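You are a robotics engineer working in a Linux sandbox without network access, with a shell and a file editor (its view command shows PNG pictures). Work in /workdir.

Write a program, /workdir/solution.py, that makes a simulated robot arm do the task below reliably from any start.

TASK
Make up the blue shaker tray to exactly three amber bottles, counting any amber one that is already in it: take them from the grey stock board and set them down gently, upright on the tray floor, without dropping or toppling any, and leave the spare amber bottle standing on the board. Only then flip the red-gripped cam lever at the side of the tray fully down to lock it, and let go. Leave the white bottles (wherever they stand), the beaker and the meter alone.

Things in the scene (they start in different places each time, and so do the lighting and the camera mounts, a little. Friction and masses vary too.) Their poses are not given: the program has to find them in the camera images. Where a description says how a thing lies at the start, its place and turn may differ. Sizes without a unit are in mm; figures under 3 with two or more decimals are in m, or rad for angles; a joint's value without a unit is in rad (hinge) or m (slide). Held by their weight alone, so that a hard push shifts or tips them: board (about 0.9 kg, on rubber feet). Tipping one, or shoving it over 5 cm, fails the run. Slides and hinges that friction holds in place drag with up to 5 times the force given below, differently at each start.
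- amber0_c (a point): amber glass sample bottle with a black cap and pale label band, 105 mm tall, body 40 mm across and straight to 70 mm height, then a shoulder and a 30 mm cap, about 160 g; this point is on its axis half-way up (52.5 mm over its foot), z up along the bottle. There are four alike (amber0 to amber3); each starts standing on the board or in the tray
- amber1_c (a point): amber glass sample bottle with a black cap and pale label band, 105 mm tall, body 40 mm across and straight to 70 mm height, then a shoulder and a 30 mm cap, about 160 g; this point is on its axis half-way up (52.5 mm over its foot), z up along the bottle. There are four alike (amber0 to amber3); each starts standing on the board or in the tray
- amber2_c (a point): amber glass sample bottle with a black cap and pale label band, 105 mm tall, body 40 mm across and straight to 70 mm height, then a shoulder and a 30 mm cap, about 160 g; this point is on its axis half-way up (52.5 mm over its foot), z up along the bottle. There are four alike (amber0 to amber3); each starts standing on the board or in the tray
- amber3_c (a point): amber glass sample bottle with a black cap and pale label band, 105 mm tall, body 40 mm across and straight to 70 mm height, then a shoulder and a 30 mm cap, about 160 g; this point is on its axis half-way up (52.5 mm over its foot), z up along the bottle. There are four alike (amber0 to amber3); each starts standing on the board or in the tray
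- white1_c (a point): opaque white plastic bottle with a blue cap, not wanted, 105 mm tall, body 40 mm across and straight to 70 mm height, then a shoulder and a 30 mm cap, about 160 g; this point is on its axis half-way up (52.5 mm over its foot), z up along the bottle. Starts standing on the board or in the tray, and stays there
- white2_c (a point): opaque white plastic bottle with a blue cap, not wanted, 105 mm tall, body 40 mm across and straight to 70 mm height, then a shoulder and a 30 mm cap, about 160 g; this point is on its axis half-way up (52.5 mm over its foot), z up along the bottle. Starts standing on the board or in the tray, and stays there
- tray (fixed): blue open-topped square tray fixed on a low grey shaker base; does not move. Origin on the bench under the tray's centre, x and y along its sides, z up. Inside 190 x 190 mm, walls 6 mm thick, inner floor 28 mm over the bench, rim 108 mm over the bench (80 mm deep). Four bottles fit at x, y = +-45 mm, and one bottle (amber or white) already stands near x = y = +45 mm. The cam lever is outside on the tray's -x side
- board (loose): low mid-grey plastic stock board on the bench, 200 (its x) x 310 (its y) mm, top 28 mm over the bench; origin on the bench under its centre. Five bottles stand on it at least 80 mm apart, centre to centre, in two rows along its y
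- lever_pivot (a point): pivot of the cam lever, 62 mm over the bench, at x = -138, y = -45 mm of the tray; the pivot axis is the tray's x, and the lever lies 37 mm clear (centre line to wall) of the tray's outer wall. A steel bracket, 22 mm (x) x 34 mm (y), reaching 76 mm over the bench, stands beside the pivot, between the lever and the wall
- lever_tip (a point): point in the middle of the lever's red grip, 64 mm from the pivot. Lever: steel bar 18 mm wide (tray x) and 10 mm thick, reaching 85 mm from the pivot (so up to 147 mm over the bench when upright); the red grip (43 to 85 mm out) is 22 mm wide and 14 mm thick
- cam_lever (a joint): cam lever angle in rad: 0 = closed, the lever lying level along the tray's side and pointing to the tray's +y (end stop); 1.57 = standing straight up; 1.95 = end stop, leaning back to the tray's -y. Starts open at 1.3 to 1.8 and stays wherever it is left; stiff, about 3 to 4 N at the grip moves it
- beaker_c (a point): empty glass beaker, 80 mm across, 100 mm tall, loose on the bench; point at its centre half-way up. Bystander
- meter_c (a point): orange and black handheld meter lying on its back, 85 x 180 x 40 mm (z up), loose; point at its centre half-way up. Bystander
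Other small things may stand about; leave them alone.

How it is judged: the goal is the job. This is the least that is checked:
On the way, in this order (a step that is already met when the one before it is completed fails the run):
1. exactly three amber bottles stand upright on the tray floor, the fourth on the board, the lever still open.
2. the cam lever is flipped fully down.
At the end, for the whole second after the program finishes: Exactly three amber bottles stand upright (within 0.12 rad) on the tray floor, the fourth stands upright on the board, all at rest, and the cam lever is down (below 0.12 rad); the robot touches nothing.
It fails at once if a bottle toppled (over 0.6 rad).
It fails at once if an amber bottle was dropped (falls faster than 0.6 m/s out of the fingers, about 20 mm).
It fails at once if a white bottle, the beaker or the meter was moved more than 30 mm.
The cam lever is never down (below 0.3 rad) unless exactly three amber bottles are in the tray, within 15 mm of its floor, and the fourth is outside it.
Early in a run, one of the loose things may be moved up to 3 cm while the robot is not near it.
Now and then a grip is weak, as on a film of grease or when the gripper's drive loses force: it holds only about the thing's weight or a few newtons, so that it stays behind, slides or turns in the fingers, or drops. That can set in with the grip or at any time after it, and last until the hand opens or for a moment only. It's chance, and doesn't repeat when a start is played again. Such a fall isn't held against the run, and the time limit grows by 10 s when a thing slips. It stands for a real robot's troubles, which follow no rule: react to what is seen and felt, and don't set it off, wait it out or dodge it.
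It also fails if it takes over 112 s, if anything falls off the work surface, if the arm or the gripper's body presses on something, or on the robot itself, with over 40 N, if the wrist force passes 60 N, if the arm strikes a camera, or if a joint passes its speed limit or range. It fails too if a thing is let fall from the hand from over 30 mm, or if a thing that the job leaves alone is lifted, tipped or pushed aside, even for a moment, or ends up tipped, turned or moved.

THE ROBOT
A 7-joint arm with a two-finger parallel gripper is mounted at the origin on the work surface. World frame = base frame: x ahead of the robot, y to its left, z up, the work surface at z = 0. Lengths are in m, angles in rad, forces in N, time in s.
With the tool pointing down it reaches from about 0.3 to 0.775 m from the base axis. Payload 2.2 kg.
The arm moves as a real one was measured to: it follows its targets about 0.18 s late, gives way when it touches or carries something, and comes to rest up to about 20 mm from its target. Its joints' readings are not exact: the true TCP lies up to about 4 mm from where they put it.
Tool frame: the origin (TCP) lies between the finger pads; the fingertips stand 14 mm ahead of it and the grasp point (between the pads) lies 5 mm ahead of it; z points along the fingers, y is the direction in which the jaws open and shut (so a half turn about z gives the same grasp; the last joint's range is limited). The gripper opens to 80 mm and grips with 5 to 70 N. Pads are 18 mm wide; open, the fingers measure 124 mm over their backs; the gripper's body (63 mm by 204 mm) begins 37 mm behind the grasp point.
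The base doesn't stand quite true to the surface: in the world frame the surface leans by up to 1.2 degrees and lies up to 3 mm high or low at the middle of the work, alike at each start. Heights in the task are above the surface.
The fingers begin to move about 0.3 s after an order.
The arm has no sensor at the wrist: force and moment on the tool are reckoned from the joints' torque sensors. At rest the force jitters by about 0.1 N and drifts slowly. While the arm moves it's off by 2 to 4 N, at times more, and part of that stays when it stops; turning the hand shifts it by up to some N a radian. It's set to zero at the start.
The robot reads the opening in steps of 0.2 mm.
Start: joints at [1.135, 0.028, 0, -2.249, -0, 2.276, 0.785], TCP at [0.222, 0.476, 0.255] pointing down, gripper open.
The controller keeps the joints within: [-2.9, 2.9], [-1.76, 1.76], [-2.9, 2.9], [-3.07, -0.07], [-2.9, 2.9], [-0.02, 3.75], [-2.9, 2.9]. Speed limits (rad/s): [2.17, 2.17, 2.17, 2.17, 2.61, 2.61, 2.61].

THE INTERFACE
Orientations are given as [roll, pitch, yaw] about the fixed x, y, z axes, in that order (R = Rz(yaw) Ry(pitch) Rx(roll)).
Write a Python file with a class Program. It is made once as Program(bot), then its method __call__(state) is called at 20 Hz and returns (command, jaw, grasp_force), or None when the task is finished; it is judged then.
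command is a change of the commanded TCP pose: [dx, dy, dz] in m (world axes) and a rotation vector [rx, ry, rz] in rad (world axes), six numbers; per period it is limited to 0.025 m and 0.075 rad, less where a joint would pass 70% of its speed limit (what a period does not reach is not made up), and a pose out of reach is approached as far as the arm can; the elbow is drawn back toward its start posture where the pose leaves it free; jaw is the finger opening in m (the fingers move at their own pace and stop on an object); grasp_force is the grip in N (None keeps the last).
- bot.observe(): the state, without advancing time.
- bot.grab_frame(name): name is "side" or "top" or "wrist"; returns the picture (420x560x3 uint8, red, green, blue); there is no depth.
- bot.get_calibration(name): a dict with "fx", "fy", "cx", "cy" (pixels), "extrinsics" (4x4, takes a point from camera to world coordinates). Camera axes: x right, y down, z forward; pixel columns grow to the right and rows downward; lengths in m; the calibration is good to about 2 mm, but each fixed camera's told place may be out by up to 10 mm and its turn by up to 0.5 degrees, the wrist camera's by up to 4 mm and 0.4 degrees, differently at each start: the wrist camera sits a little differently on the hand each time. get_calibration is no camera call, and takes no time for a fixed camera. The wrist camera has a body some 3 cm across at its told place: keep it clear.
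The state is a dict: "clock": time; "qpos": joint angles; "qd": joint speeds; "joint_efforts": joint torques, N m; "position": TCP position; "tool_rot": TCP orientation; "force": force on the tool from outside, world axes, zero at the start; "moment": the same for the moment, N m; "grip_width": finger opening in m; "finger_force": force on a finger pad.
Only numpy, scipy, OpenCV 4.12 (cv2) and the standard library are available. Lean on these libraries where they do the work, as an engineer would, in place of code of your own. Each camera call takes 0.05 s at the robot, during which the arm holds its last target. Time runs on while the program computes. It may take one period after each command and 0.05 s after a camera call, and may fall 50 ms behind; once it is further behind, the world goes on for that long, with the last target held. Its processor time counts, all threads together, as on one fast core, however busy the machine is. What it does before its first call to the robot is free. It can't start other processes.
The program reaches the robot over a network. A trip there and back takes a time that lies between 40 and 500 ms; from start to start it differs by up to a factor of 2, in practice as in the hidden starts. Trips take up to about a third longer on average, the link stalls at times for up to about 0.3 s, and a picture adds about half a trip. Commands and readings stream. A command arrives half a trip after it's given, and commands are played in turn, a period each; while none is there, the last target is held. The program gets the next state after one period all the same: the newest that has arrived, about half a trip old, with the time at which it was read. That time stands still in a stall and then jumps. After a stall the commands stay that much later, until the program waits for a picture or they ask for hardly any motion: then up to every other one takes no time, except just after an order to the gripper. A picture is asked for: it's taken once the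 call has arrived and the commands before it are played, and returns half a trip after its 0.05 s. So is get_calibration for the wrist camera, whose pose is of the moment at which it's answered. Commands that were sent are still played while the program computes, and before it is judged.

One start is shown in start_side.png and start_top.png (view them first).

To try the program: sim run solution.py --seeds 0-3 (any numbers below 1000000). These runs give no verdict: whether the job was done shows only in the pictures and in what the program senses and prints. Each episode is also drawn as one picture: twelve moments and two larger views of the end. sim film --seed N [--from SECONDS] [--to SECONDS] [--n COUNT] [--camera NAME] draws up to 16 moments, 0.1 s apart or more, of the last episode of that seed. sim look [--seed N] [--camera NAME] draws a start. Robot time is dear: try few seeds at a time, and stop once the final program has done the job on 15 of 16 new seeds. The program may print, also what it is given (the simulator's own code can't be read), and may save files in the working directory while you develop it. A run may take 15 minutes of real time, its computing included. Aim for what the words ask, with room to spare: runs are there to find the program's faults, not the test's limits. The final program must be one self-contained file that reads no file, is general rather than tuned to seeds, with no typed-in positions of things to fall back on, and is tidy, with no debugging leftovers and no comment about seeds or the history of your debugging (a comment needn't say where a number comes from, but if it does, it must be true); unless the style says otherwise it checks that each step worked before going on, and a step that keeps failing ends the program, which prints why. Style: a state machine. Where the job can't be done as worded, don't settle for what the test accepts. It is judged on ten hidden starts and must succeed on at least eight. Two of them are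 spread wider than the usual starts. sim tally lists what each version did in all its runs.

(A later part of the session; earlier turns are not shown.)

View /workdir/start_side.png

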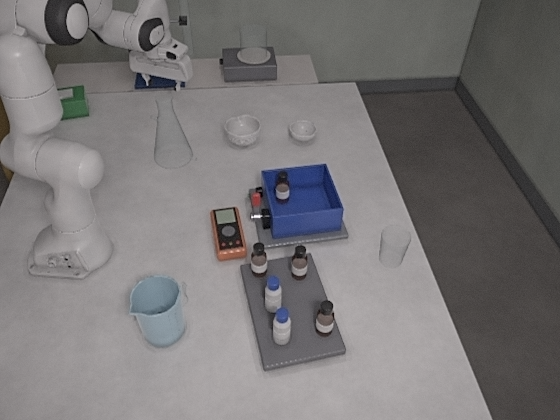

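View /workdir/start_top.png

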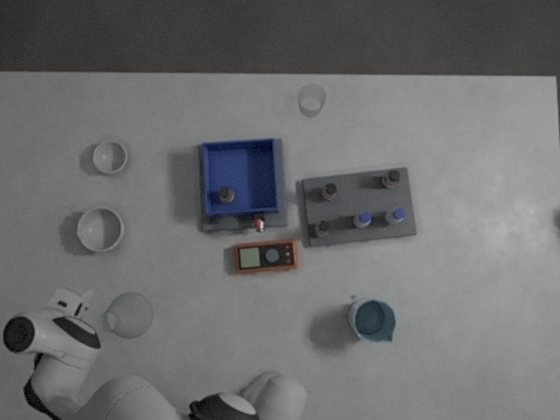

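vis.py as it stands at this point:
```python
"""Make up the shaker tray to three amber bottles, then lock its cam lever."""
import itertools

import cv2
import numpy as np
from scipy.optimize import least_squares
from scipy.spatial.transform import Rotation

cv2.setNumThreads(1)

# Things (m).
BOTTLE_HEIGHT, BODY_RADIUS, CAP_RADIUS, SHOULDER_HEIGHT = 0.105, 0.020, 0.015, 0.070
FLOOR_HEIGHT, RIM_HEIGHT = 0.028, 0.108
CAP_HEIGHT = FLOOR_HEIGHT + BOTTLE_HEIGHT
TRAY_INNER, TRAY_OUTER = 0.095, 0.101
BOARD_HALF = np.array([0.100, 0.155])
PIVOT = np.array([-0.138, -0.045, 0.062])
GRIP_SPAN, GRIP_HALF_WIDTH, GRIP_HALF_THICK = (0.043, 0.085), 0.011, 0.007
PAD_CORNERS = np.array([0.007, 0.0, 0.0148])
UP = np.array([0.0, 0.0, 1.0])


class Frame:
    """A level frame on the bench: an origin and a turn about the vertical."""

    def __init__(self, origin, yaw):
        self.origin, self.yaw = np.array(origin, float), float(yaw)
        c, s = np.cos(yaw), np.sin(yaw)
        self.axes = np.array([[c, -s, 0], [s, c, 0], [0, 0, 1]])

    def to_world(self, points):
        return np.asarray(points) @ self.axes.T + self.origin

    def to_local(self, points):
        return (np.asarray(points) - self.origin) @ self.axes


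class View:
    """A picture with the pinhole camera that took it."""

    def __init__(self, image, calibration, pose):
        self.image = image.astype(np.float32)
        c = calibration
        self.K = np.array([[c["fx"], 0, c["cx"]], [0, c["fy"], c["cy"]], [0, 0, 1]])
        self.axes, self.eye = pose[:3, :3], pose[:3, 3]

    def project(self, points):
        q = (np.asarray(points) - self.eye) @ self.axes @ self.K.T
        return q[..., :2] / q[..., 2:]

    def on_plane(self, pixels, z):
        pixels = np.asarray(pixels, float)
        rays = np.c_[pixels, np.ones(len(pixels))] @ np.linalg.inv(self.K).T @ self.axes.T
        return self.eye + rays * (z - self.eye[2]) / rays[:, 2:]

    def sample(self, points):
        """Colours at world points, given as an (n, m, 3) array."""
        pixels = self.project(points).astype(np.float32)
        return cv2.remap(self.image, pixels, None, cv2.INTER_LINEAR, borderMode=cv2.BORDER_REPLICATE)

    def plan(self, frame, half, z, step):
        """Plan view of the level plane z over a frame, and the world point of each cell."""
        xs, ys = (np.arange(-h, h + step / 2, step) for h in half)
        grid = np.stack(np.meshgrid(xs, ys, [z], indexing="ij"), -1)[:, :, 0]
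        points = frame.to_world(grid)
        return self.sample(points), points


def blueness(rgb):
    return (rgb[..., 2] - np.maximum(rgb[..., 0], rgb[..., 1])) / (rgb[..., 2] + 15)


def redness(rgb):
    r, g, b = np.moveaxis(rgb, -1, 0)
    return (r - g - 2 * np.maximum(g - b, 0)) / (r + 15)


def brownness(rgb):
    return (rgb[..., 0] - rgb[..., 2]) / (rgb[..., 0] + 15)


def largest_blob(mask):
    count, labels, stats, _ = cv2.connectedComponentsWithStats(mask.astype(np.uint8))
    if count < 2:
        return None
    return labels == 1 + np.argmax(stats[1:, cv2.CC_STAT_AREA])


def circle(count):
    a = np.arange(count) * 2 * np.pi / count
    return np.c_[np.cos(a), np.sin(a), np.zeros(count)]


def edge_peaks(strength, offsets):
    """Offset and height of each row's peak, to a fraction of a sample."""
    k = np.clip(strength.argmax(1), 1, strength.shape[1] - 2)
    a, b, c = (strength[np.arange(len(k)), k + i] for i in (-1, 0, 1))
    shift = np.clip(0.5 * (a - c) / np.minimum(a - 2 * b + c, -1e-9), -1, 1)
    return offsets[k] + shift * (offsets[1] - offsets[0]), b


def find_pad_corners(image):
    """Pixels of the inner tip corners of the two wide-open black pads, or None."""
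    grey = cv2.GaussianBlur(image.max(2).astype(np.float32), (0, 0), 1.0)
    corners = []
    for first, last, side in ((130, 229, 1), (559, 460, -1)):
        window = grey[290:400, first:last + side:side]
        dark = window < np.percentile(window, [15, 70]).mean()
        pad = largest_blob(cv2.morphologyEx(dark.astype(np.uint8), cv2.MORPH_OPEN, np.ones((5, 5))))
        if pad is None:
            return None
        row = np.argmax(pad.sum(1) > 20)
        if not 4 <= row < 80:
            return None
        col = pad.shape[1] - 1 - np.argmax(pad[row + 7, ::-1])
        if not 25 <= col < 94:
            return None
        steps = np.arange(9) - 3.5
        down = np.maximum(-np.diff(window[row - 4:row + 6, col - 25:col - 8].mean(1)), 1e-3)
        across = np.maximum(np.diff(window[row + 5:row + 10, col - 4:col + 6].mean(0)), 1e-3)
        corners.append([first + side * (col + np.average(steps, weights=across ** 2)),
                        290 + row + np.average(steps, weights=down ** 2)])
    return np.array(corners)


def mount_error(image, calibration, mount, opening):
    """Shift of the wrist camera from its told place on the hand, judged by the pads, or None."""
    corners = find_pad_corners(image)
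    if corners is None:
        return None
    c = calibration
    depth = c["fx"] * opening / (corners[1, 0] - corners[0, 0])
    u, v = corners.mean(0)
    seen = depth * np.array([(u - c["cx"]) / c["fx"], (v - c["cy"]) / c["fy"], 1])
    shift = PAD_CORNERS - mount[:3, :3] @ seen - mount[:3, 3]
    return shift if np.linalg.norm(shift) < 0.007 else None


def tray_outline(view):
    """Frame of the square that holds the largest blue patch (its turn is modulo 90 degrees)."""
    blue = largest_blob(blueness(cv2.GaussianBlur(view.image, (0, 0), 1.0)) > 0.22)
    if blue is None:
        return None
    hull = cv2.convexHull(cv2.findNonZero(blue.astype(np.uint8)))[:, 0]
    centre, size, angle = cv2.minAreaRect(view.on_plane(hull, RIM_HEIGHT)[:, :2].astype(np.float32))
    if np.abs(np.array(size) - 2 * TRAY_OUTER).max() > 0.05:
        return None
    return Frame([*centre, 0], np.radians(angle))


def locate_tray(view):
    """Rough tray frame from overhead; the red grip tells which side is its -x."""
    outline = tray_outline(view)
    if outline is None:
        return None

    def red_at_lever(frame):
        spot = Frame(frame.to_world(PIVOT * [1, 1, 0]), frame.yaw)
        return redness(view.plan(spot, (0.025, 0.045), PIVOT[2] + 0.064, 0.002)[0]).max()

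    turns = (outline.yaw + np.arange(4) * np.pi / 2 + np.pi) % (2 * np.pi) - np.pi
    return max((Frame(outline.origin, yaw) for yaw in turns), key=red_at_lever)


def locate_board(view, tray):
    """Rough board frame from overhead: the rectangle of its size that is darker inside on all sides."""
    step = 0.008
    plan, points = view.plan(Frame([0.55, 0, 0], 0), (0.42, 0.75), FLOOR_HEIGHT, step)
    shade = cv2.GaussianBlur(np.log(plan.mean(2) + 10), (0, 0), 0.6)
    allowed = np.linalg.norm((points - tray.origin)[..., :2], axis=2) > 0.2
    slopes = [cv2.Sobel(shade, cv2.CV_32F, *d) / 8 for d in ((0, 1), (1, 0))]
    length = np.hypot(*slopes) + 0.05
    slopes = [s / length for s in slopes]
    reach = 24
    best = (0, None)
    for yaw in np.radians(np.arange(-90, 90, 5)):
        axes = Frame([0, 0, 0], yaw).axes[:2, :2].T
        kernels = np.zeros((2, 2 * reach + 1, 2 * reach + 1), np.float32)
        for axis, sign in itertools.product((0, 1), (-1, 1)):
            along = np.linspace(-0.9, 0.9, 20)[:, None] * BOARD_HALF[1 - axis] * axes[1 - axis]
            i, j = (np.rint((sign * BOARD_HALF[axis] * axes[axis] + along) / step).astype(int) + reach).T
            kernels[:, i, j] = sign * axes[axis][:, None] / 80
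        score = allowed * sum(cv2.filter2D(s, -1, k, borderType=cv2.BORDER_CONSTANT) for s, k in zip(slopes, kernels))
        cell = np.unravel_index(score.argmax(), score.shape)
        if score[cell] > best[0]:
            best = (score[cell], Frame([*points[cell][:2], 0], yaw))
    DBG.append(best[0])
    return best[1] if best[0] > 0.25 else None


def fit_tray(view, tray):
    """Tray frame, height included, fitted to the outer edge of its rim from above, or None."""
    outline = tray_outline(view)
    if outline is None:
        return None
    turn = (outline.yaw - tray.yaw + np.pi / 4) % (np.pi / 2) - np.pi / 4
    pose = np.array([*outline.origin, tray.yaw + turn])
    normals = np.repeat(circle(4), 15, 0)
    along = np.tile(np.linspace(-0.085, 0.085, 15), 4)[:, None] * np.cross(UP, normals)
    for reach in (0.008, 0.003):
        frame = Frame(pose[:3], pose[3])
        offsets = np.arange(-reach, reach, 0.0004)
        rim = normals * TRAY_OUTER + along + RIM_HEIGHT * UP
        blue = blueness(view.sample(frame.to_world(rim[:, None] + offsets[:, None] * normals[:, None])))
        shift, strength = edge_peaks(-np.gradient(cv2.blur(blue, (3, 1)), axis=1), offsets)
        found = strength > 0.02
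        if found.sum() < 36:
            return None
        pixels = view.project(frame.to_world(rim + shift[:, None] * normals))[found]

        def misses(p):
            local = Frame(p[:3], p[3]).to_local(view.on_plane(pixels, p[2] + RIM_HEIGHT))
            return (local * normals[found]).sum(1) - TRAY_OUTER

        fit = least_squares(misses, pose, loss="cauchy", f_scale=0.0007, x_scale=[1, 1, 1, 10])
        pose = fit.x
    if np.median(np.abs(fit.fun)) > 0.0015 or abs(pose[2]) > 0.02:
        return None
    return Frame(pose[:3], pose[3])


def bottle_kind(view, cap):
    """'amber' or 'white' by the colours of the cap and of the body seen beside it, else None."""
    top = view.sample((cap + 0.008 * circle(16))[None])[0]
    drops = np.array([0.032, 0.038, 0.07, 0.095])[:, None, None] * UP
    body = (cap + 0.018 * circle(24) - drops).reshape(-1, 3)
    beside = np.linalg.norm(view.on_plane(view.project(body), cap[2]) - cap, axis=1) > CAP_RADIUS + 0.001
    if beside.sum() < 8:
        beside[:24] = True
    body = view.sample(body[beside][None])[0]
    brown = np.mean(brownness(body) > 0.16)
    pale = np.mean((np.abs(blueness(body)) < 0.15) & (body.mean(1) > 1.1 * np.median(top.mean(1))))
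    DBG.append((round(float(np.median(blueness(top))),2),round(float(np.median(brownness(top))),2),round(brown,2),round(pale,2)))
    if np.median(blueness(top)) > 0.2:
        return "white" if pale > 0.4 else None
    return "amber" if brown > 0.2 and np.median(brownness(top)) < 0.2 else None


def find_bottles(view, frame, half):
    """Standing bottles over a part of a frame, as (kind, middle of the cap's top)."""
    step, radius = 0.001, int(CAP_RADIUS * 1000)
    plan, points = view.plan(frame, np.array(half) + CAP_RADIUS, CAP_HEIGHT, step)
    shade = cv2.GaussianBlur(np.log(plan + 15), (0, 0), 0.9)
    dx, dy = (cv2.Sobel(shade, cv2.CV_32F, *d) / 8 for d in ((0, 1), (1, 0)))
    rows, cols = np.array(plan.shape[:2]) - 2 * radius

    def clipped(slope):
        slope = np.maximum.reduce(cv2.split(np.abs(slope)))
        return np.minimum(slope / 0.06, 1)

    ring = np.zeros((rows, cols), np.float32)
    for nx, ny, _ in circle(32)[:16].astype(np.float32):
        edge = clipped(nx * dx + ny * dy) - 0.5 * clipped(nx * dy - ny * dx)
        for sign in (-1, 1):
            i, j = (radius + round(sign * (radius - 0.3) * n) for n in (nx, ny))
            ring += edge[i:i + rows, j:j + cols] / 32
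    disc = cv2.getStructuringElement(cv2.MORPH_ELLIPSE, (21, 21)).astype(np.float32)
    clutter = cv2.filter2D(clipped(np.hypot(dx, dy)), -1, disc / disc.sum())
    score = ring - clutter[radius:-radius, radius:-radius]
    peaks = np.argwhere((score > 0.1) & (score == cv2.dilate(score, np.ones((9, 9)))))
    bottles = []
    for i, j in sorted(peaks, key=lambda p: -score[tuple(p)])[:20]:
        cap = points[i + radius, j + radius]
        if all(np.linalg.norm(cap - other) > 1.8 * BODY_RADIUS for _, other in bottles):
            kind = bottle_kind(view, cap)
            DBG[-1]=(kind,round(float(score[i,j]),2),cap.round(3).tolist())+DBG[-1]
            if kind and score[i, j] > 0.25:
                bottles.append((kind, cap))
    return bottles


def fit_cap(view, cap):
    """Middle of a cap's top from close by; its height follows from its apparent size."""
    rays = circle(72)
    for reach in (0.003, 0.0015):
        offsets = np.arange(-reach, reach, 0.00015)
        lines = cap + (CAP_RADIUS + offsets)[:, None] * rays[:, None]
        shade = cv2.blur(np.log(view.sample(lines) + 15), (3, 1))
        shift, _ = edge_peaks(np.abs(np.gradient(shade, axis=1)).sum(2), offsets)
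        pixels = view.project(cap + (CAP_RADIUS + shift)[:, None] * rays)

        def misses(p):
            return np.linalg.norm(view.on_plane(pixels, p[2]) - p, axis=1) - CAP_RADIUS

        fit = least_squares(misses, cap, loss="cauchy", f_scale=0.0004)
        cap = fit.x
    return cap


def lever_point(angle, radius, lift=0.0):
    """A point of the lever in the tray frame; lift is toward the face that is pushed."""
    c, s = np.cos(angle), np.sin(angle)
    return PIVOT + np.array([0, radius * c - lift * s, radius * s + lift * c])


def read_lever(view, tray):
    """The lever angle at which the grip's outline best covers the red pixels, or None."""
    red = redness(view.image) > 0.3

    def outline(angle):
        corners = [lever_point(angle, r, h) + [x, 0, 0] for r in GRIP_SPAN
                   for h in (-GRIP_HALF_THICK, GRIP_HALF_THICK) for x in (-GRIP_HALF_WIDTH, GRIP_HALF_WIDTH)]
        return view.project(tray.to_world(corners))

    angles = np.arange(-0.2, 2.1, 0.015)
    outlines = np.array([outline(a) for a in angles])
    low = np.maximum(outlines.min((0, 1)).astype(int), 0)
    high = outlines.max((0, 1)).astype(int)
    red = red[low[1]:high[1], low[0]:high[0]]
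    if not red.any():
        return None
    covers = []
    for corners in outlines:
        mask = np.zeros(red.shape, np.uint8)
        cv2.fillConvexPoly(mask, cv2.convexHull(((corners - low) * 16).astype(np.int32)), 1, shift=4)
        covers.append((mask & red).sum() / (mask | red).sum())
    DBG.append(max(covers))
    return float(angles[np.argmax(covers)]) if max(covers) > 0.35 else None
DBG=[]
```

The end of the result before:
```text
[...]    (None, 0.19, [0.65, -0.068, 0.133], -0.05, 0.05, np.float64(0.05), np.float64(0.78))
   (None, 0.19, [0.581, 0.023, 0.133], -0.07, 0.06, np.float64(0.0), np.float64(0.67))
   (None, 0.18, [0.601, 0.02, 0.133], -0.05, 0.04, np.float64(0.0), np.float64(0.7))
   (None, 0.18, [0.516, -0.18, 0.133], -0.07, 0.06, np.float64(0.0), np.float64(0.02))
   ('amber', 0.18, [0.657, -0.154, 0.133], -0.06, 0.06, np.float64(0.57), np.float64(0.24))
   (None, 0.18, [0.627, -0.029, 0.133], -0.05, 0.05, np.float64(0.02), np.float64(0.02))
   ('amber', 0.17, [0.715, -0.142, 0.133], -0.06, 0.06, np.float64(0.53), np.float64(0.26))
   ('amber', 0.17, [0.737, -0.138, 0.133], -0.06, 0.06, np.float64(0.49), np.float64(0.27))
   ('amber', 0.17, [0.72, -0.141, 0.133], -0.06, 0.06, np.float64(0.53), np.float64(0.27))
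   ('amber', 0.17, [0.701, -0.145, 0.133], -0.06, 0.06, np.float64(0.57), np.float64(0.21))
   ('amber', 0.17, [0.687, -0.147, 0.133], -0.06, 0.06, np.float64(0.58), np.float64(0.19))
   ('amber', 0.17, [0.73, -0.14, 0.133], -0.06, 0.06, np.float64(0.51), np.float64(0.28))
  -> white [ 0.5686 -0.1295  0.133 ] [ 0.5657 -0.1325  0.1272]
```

```bash
cd /workdir; python3 - <<'E'
import re
s=open('vis.py').read()
s=re.sub(r"\n *DBG.*","",s)
s=s.replace("""    pale = np.mean((np.abs(blueness(body)) < 0.15) & (body.mean(1) > 1.1 * np.median(top.mean(1))))""",
"""    pale = np.mean((np.abs(brownness(body)) < 0.2) & (body[:, 0] > 1.3 * np.median(top[:, 0])))""")
s=s.replace("pale > 0.4","pale > 0.3").replace("(score > 0.1)","(score > 0.33)").replace("if kind and score[i, j] > 0.25:","if kind:").replace("[:20]:",":")
s=s.replace("step, radius = 0.001, int(CAP_RADIUS * 1000)","step = 0.001\n    radius = round(CAP_RADIUS / step)").replace("(radius - 0.3)","CAP_TOP_RADIUS / step")
s=s.replace("(CAP_RADIUS + offsets)","(CAP_TOP_RADIUS + offsets)").replace("(CAP_RADIUS + shift)","(CAP_TOP_RADIUS + shift)").replace("axis=1) - CAP_RADIUS\n","axis=1) - CAP_TOP_RADIUS\n")
s=s.replace("FLOOR_HEIGHT, RIM","CAP_TOP_RADIUS = 0.0145\nFLOOR_HEIGHT, RIM",1)
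s=s.rstrip()+'''


PERIOD = 0.05
JAW_OPEN, JAW_RELEASE, GRIP_FORCE = 0.060, 0.050, 40.0
FINGERTIP, FINGER_THICK, TIP_THICK = 0.014, 0.022, 0.013
GRASP_DEPTH = 0.002
HOVER, CARRY = 0.050, 0.130
WANTED = 3


def hand_turn(yaw, pitch=0.0):
    """Tool pointing down with the camera toward yaw; pitch swings the fingers toward the camera's side."""
    return Rotation.from_euler("xyz", [np.pi, -pitch, yaw])


def roomiest_yaw(spot, others, yaw, opening):
    """The hand's turn near yaw that keeps the open fingers clear of other caps."""
    def merit(turn):
        room = 0.03
        for other in others:
            x, y, _ = np.abs(Frame(spot, yaw + turn).to_local(other))
            room = min(room, np.hypot(max(x - 0.011, 0), max(y - opening / 2 - FINGER_THICK, 0)) - CAP_RADIUS)
        return room - 0.008 * abs(turn)

    return yaw + max(np.linspace(-1.0, 1.0, 11), key=merit)


def choose_slot(taken, count):
    """The next of `count` places (tray frame) that together leave the most room."""
    ticks = np.linspace(-0.056, 0.056, 9)
    spots = np.array(list(itertools.product(ticks, ticks)))
    to_wall = TRAY_INNER - np.abs(spots).max(1) - BODY_RADIUS
    to_taken = np.min([np.linalg.norm(spots - t[:2], axis=1) for t in taken] + [np.full(len(spots), 0.2)], 0)
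    to_taken -= 2 * BODY_RADIUS
    between = np.linalg.norm(spots[:, None] - spots, axis=2) - 2 * BODY_RADIUS
    sets = np.array(list(itertools.combinations(np.flatnonzero(to_taken > 0.012), count)))
    if not len(sets):
        return None
    gaps = [1.6 * to_wall[sets], to_taken[sets]]
    gaps += [between[sets[:, [a]], sets[:, [b]]] for a, b in itertools.combinations(range(count), 2)]
    best = sets[np.argmin((np.maximum(np.hstack(gaps), 1e-3) ** -3).sum(1))]
    return spots[best[np.argmax(to_taken[best])]]


class Abort(Exception):
    """The job cannot go on."""


class Arm:
    """Moves and waits, each a generator of one command per period."""

    def __init__(self, state):
        self.state = state
        self.target, self.target_turn = self.position, self.turn
        self.jaw = 0.08
        self.lag = 0.5

    @property
    def position(self):
        return np.array(self.state["position"])

    @property
    def turn(self):
        return Rotation.from_euler("xyz", self.state["tool_rot"])

    @property
    def force(self):
        return np.array(self.state["force"])

    @property
    def width(self):
        return self.state["grip_width"]

    def step(self, position, turn=None):
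        turn = self.target_turn if turn is None else turn
        command = np.r_[position - self.target, (turn * self.target_turn.inv()).as_rotvec()]
        self.target, self.target_turn = np.array(position), turn
        return command

    def move(self, *points, turn=None, speed=0.45, accel=1.2, overlap=0.3, until=None):
        """Smooth move through the points with rounded corners; False if `until` cut it short."""
        start, start_turn = self.target, self.target_turn
        legs = np.diff([start, *points], axis=0)
        spin = np.zeros(3) if turn is None else (turn * start_turn.inv()).as_rotvec()
        lengths = np.linalg.norm(legs, axis=1)
        times = np.maximum(np.maximum(1.57 * lengths / speed, np.sqrt(4.93 * lengths / accel)), 0.15)
        main = np.argmax(np.linalg.norm(legs[:, :2], axis=1))
        times[main] = max(times[main], 1.57 * np.linalg.norm(spin) / 1.1)
        begins = np.r_[0, np.cumsum(times[:-1] - overlap * np.minimum(times[:-1], times[1:]))]
        for t in np.arange(PERIOD, begins[-1] + times[-1] + PERIOD, PERIOD):
            if until and until():
                return False
            done = 0.5 - 0.5 * np.cos(np.pi * np.clip((t - begins) / times, 0, 1))
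            yield self.step(start + done @ legs, Rotation.from_rotvec(spin * done[main]) * start_turn)
        return True

    def wait(self, seconds, until=None):
        """Hold the target until the readings are that much newer; False if `until` cut it short."""
        end = self.state["clock"] + seconds
        while self.state["clock"] < end:
            if until and until():
                return False
            yield np.zeros(6)
        return True

    def rest(self, still=0.006, until=None):
        """Wait until the commands given have been played and the hand is slower than `still`."""
        yield from self.wait(self.lag, until)
        for _ in range(15):
            before, then = self.position, self.state["clock"]
            if not (yield from self.wait(0.09, until)):
                return False
            slow = np.linalg.norm(self.position - before) < still * (self.state["clock"] - then)
            if slow and np.linalg.norm(self.position - self.target) < 0.03:
                break
        return True

    def aimed_at(self, goal):
        """The target that brings the hand, now at rest, to the goal in spite of its sag."""
        return self.target + goal - self.position

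    def home_in(self, goal, tolerance, until=None):
        """Nudge the resting hand until it is within tolerance of the goal on each tool axis."""
        for attempt in range(5):
            if np.all(np.abs(self.turn.inv().apply(goal - self.position)) < tolerance):
                return True
            if attempt == 4:
                return False
            yield from self.move(self.aimed_at(goal), until=until)
            if not (yield from self.rest(until=until)):
                return False

    def set_jaw(self, opening):
        """Order the fingers and wait until they have stopped."""
        self.jaw = opening
        yield from self.wait(self.lag + 0.2)
        for _ in range(20):
            before = self.width
            yield from self.wait(0.09)
            if abs(self.width - before) < 0.0005 and (opening == 0 or self.width > opening - 0.004):
                break


class Program:
    """State machine: each state is a generator that yields commands and returns the next state."""

    def __init__(self, bot):
        self.bot = bot
        self.arm = None
        self.lens = self.mount = None
        self.tray = self.board = None
        self.in_tray, self.on_board = [], []
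        self.cap = self.slot = self.lever_angle = None
        self.grasp_yaw = self.grasp_height = 0.0
        self.failures = {}
        self.commands = self.run()

    def __call__(self, state):
        if self.arm is None:
            self.arm = Arm(state)
        if state["clock"] >= self.arm.state["clock"]:
            self.arm.state = state
        command = next(self.commands, None)
        return None if command is None else (command, self.arm.jaw, GRIP_FORCE)

    def run(self):
        state = self.locate
        try:
            while state:
                print(f"{self.arm.state['clock']:5.1f} s  {state.__name__}")
                state = yield from state()
            print("Done: three amber bottles in the tray, the spare on the board, lever locked.")
        except Abort as reason:
            print(f"Stopped: {reason}.")

    def retry(self, state, reason, limit=3):
        """Count a failed step and name the state to go on with; too many end the program."""
        self.failures[reason] = self.failures.get(reason, 0) + 1
        if self.failures[reason] > limit:
            raise Abort(reason)
        print(f"         {reason}; trying again")
        return state

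    # Seeing

    def picture(self, camera):
        image = self.bot.grab_frame(camera)
        self.arm.state = self.bot.observe()
        return image

    def hand_pose(self):
        pose = np.eye(4)
        pose[:3, :3], pose[:3, 3] = self.arm.turn.as_matrix(), self.arm.position
        return pose

    def look(self):
        return View(self.picture("wrist"), self.lens, self.hand_pose() @ self.mount)

    def look_down_on(self, frame, attempt):
        """Rise, bring the wrist camera over the frame and look; each attempt has its own viewpoint."""
        arm = self.arm
        turn = hand_turn(frame.yaw, 0.17)
        aside = 0.025 * circle(3)[attempt % 3] * (attempt > 0)
        goal = frame.to_world(aside + 0.45 * UP) - turn.apply(self.mount[:3, 3])
        points = [goal]
        if arm.target[2] < 0.2:
            points.insert(0, np.r_[arm.target[:2], 0.23])
        yield from arm.move(*points, turn=turn)
        yield from arm.rest()
        return self.look()

    def holding(self):
        return self.arm.width > 2 * CAP_RADIUS - 0.006

    # States

    def locate(self):
        """Calibrate the wrist camera on the hand and find the tray and the board from overhead."""
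        arm = self.arm
        self.lens = self.bot.get_calibration("wrist")
        self.mount = np.linalg.inv(self.hand_pose()) @ self.lens["extrinsics"]
        image = self.picture("wrist")
        shift = mount_error(image, self.lens, self.mount, arm.width)
        if shift is not None:
            self.mount[:3, 3] += shift
        before = arm.state["clock"]
        calibration = self.bot.get_calibration("top")
        view = View(self.picture("top"), calibration, np.array(calibration["extrinsics"]))
        arm.lag = 0.1 + np.clip((arm.state["clock"] - before - 0.05) / 1.5, 0.1, 0.6)
        yield from arm.move(np.r_[arm.target[:2], 0.35])
        self.tray = locate_tray(view)
        self.board = self.tray and locate_board(view, self.tray)
        if self.board is None:
            yield from arm.rest()
            return self.retry(self.locate, "the tray or the board is not in sight")
        arm.jaw = JAW_OPEN
        return self.survey_tray

    def survey_tray(self):
        """Measure the tray, what stands in it and the lever."""
        for attempt in range(3):
            view = yield from self.look_down_on(self.tray, attempt)
            tray = fit_tray(view, self.tray)
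            if tray is None:
                continue
            self.tray = tray
            self.lever_angle = read_lever(view, tray)
            bottles = find_bottles(view, tray, (0.08, 0.08))
            if len(bottles) >= max(len(self.in_tray), 1):
                self.in_tray = bottles
                return self.survey_board
        raise Abort("the tray and its bottles cannot be made out")

    def survey_board(self):
        """Account for every bottle, then choose one to move or go on to the lever."""
        placed = sum(kind == "amber" for kind, _ in self.in_tray)
        for attempt in range(3):
            view = yield from self.look_down_on(self.board, attempt)
            self.on_board = find_bottles(view, self.board, BOARD_HALF + 0.025)
            ambers = [cap for kind, cap in self.on_board if kind == "amber"]
            if placed + len(ambers) == WANTED + 1:
                break
        else:
            return self.retry(self.survey_tray, "not all four amber bottles are seen standing", limit=1)
        if placed == WANTED:
            return self.flip_lever
        if placed > WANTED:
            raise Abort("the tray holds too many amber bottles")
        self.slot = choose_slot([self.tray.to_local(cap) for _, cap in self.in_tray], WANTED - placed)
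        if self.slot is None:
            raise Abort("there is no room in the tray")

        def effort(cap):
            crowd = sorted(np.linalg.norm(cap - other) for _, other in self.on_board)[1:2]
            return (np.linalg.norm(cap - self.tray.origin) + 3 * max(np.hypot(*cap[:2]) - 0.66, 0)
                    + 20 * max(0.075 - min(crowd, default=1), 0))

        self.cap = min(ambers, key=effort)
        return self.aim

    def aim(self):
        """Hover over the chosen bottle and measure its cap from close by."""
        arm = self.arm
        others = [cap for _, cap in self.on_board if np.linalg.norm((cap - self.cap)[:2]) > 0.035]
        self.grasp_yaw = roomiest_yaw(self.cap, others, self.tray.yaw, JAW_OPEN)
        arm.jaw = JAW_OPEN
        yield from arm.move(self.cap + (HOVER + 0.04) * UP, self.cap + HOVER * UP,
                            turn=hand_turn(self.grasp_yaw), overlap=0.7)
        yield from arm.rest()
        view = self.look()
        near = find_bottles(view, Frame([*self.cap[:2], self.cap[2] - CAP_HEIGHT], self.grasp_yaw), (0.035, 0.035))
        near = [cap for kind, cap in near if kind == "amber"]
        if not near:
            return self.retry(self.survey_board, "the bottle is not where it was seen")
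        cap = fit_cap(view, min(near, key=lambda c: np.linalg.norm(c - self.cap)))
        if abs(cap[2] - CAP_HEIGHT) > 0.018:
            return self.retry(self.survey_board, "the cap is not at a standing bottle's height")
        moved = np.linalg.norm((cap - arm.position)[:2])
        self.cap = cap
        if moved > 0.018:
            return self.retry(self.aim, "the bottle has moved")
        return self.grasp

    def grasp(self):
        """Lower the open fingers round the cap and close them."""
        arm = self.arm
        goal = self.cap - GRASP_DEPTH * UP
        target, unloaded = arm.aimed_at(goal), arm.force

        def blocked():
            return np.linalg.norm(arm.force - unloaded) > 12

        arrived = yield from arm.move(np.r_[target[:2], arm.target[2] - 0.015], target,
                                      speed=0.12, overlap=0.9, until=blocked)
        arrived = arrived and (yield from arm.rest(until=blocked))
        if arrived:
            yield from arm.home_in(goal, [0.002, 0.0015, 0.002], until=blocked)
        if not arrived or np.linalg.norm(goal - arm.position) > 0.005:
            return self.retry(self.survey_board, "the fingers did not get round the cap")
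        yield from arm.set_jaw(0.0)
        if abs(arm.width - 2 * CAP_RADIUS) > 0.005:
            yield from arm.set_jaw(JAW_OPEN)
            return self.retry(self.survey_board, "the fingers did not close on the cap")
        self.grasp_height = arm.position[2] - self.cap[2] + BOTTLE_HEIGHT
        return self.carry

    def carry(self):
        """Lift the bottle over the other caps and bring it over its place in the tray."""
        arm = self.arm
        spot = self.tray.to_world([*self.slot, FLOOR_HEIGHT + self.grasp_height])
        yaw = roomiest_yaw(spot, [cap for _, cap in self.in_tray], self.tray.yaw, JAW_RELEASE)
        height = max(arm.target[2], spot[2]) + CARRY

        def lost():
            return not self.holding()

        if (yield from arm.move(np.r_[arm.target[:2], height], np.r_[spot[:2], height], spot + 0.03 * UP,
                                turn=hand_turn(yaw), speed=0.35, accel=1.0, overlap=0.2, until=lost)):
            yield from arm.rest(still=0.012, until=lost)
        return self.recover if lost() else self.set_down

    def set_down(self):
        """Lower the bottle slowly until the floor is felt, then take the weight off the arm."""
        arm = self.arm
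        spot = self.tray.to_world([*self.slot, FLOOR_HEIGHT + self.grasp_height])
        target = arm.aimed_at(spot)
        sag = target[2] - spot[2]
        forces = []
        while True:
            forces.append(arm.force[2])
            if not self.holding():
                return self.recover
            if len(forces) > 12 and forces[-1] > np.median(forces[-30:-4]) + 5:
                break
            if arm.target[2] < target[2] - 0.025:
                raise Abort("the tray floor was not felt")
            aside = np.clip(target - arm.target, -0.0006, 0.0006)[:2]
            yield arm.step(arm.target + np.r_[aside, -0.001])
        yield from arm.move(np.r_[arm.target[:2], arm.position[2] + sag - 0.002])
        yield from arm.rest()
        print("touch", np.round((arm.position - spot) * 1000, 1), arm.force.round(1), round(np.median(forces[-30:-4]), 1))
        return self.release

    def release(self):
        arm = self.arm
        yield from arm.set_jaw(JAW_RELEASE)
        if arm.width < JAW_RELEASE - 0.005:
            return self.retry(self.release, "the fingers did not open")
        return self.survey_tray

    def recover(self):
        """The bottle has left the fingers: rise clear and see where everything stands."""
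        arm = self.arm
        yield from arm.move(np.r_[arm.target[:2], max(arm.target[2], 0.23)])
        arm.jaw = JAW_OPEN
        return self.retry(self.survey_tray, "the bottle slipped out of the fingers", limit=4)

    def flip_lever(self):
        """Push the lever over with the shut fingers and press it onto its stop."""
        arm, tray = self.arm, self.tray
        if self.lever_angle is None:
            return self.retry(self.survey_tray, "the lever cannot be made out")
        turn = hand_turn(tray.yaw, 0.15)

        def tcp(angle, gap=0.0):
            tip = lever_point(angle, 0.070, GRIP_HALF_THICK + gap) - [0, TIP_THICK, 0]
            return tray.to_world(tip) - turn.apply([0, 0, FINGERTIP])

        first = min(self.lever_angle, np.pi / 2)
        start = tcp(first, 0.022 + 0.085 * max(-np.cos(self.lever_angle), 0))
        arm.jaw = 0.0
        yield from arm.move(np.r_[start[:2], 0.22], start, turn=turn, speed=0.4)
        yield from arm.rest()
        sag, unloaded = arm.target - arm.position, arm.force

        def pressing(limit):
            return np.linalg.norm(arm.force - unloaded) > limit

        yield from arm.move(tcp(first) + sag, speed=0.06, until=lambda: pressing(35))
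        for angle in np.arange(first, 0, -0.035):
            if pressing(35):
                break
            yield arm.step(tcp(angle) + sag)
        yield from arm.rest()
        for _ in range(12):
            print("press", np.round((arm.position - tcp(0)) * 1000, 1), np.round((arm.target - sag - tcp(0)) * 1000, 1), (arm.force - unloaded).round(1))
            if pressing(26) or arm.position[2] < tcp(0)[2] - 0.008:
                break
            yield from arm.move(arm.target - 0.004 * UP)
            yield from arm.wait(arm.lag)
        return self.check_lever

    def check_lever(self):
        """Let go, and confirm from above that the lever is down and the bottles stand."""
        view = yield from self.look_down_on(self.tray, 0)
        self.tray = fit_tray(view, self.tray) or self.tray
        self.lever_angle = read_lever(view, self.tray)
        print("lever", self.lever_angle)
        if self.lever_angle is None:
            return self.retry(self.check_lever, "the lever cannot be made out")
        if self.lever_angle > 0.08:
            return self.retry(self.flip_lever, "the lever is not fully down", limit=2)
        if sum(kind == "amber" for kind, _ in find_bottles(view, self.tray, (0.08, 0.08))) != WANTED:
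            return self.retry(self.check_lever, "three amber bottles are not seen in the locked tray", limit=1)
        return None
'''
open('solution.py','w').write(s)
E
cat > rec.txt <<'E'


import pickle as _pk, time as _tm
_Base = Program
class Program(_Base):
    def __init__(s, bot):
        s.L=[]; s.S=[]; s.name='%d'%(_tm.time()*1e6); s.saved=0
        super().__init__(bot); print('rec',s.name)
    def picture(s, cam):
        im=super().picture(cam)
        s.S.append(dict(cam=cam,im=im,st=s.arm.state,pose=None if cam!='wrist' else s.hand_pose()@s.mount,lens=s.lens if cam=='wrist' else s.bot.get_calibration(cam),tray=s.tray and (s.tray.origin,s.tray.yaw),board=s.board and (s.board.origin,s.board.yaw),cap=s.cap,state=s.cur()))
        return im
    def cur(s):
        f=s.commands.gi_frame
        st=f and f.f_locals.get('state')
        return st.__name__ if st else ''
    def __call__(s, st):
        r=super().__call__(st)
        s.L.append((st,s.arm.target.copy(),s.arm.jaw,s.cur()))
        if r is None or (st['clock']>108 and not s.saved):
            s.saved=1; _pk.dump((s.L,s.S),open('/workdir/d/run_%s.pkl'%s.name,'wb'))
        return r
E
cat > go.sh <<'E'
cd /workdir; cat solution.py rec.txt > dev.py; sim run dev.py --seeds $1
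E
time sh go.sh 2-3
```

```text
seed 2: ran (50.92 s, 0.48 s of it while the program computed)
  peaks (forces smoothed over 0.04 s; joint_speed as a share of its limit): {'wrist_N': 26.26, 'joint_speed': 0.46}
  printed:
    rec 1799217585766628
      0.0 s  locate
      1.2 s  survey_tray
      4.2 s  survey_board
      6.6 s  aim
      8.7 s  grasp
     10.7 s  carry
     13.7 s  set_down
    touch [ 1.  -0.6  6.6] [-2.9 -0.2 -0.2] -1.8
     16.1 s  release
     16.9 s  survey_tray
     19.4 s  survey_board
     21.7 s  aim
     23.7 s  grasp
     25.6 s  carry
     29.3 s  set_down
    touch [ 2.2 -1.   5.9] [-2.6 -3.   0.1] 0.0
     31.9 s  release
     32.8 s  survey_tray
     35.1 s  survey_board
     37.5 s  flip_lever
    press [-5.  -1.3 24.2] [-0.  -0.   0.3] [-5.2 -2.  13.6]
    press [-5.  -0.9 23.3] [-0.  -0.  -3.7] [-5.1 -1.6 13.9]
    press [-4.9  0.1 20.2] [-0.  -0.  -7.7] [-5.1 -1.2 14. ]
    press [-4.8  1.1 16.4] [ -0.   -0.  -11.7] [-5.5 -0.  14.5]
    press [-4.8  1.9 12.6] [ -0.   -0.  -15.7] [-5.4  0.5 14.8]
    press [-4.7  2.4  9.4] [ -0.   -0.  -19.7] [-5.4  0.6 15.9]
    press [-4.6  2.4  8.9] [ -0.   -0.  -23.7] [-6.7 -0.8 18.6]
    press [-4.6  2.5  8.8] [ -0.   -0.  -27.7] [-8.4 -1.5 21.5]
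    press [-4.6  2.5  8.7] [ -0.   -0.  -31.7] [-10.   -2.8  24.4]
     47.2 s  check_lever
    lever 0.010000000000000175
    Done: three amber bottles in the tray, the spare on the board, lever locked.
seed 3: ran (39.83 s, 0.74 s of it while the program computed)
  peaks (forces smoothed over 0.04 s; joint_speed as a share of its limit): {'wrist_N': 6.0, 'joint_speed': 0.49}
  printed:
    rec 1799217585646319
      0.0 s  locate
      1.2 s  survey_tray
      5.2 s  survey_board
      7.3 s  aim
      9.4 s  grasp
     11.3 s  carry
     14.9 s  set_down
    touch [ 1.   2.  -2.1] [-1.4 -1.7 -1.3] -2.0
     17.7 s  release
     18.6 s  survey_tray
     20.8 s  survey_board
     23.1 s  aim
             the bottle is not where it was seen; trying again
     25.3 s  survey_board
     27.6 s  aim
             the bottle is not where it was seen; trying again
     29.8 s  survey_board
     32.1 s  aim
             the bottle is not where it was seen; trying again
     34.1 s  survey_board
     36.1 s  aim
    Stopped: the bottle is not where it was seen.
seed 2 drawn, picture: /workdir/pics/film_4_2.png
seed 3 drawn, picture: /workdir/pics/film_4_3.png
2 run

real	1m12.241s
user	0m0.038s
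sys	0m0.026s
```

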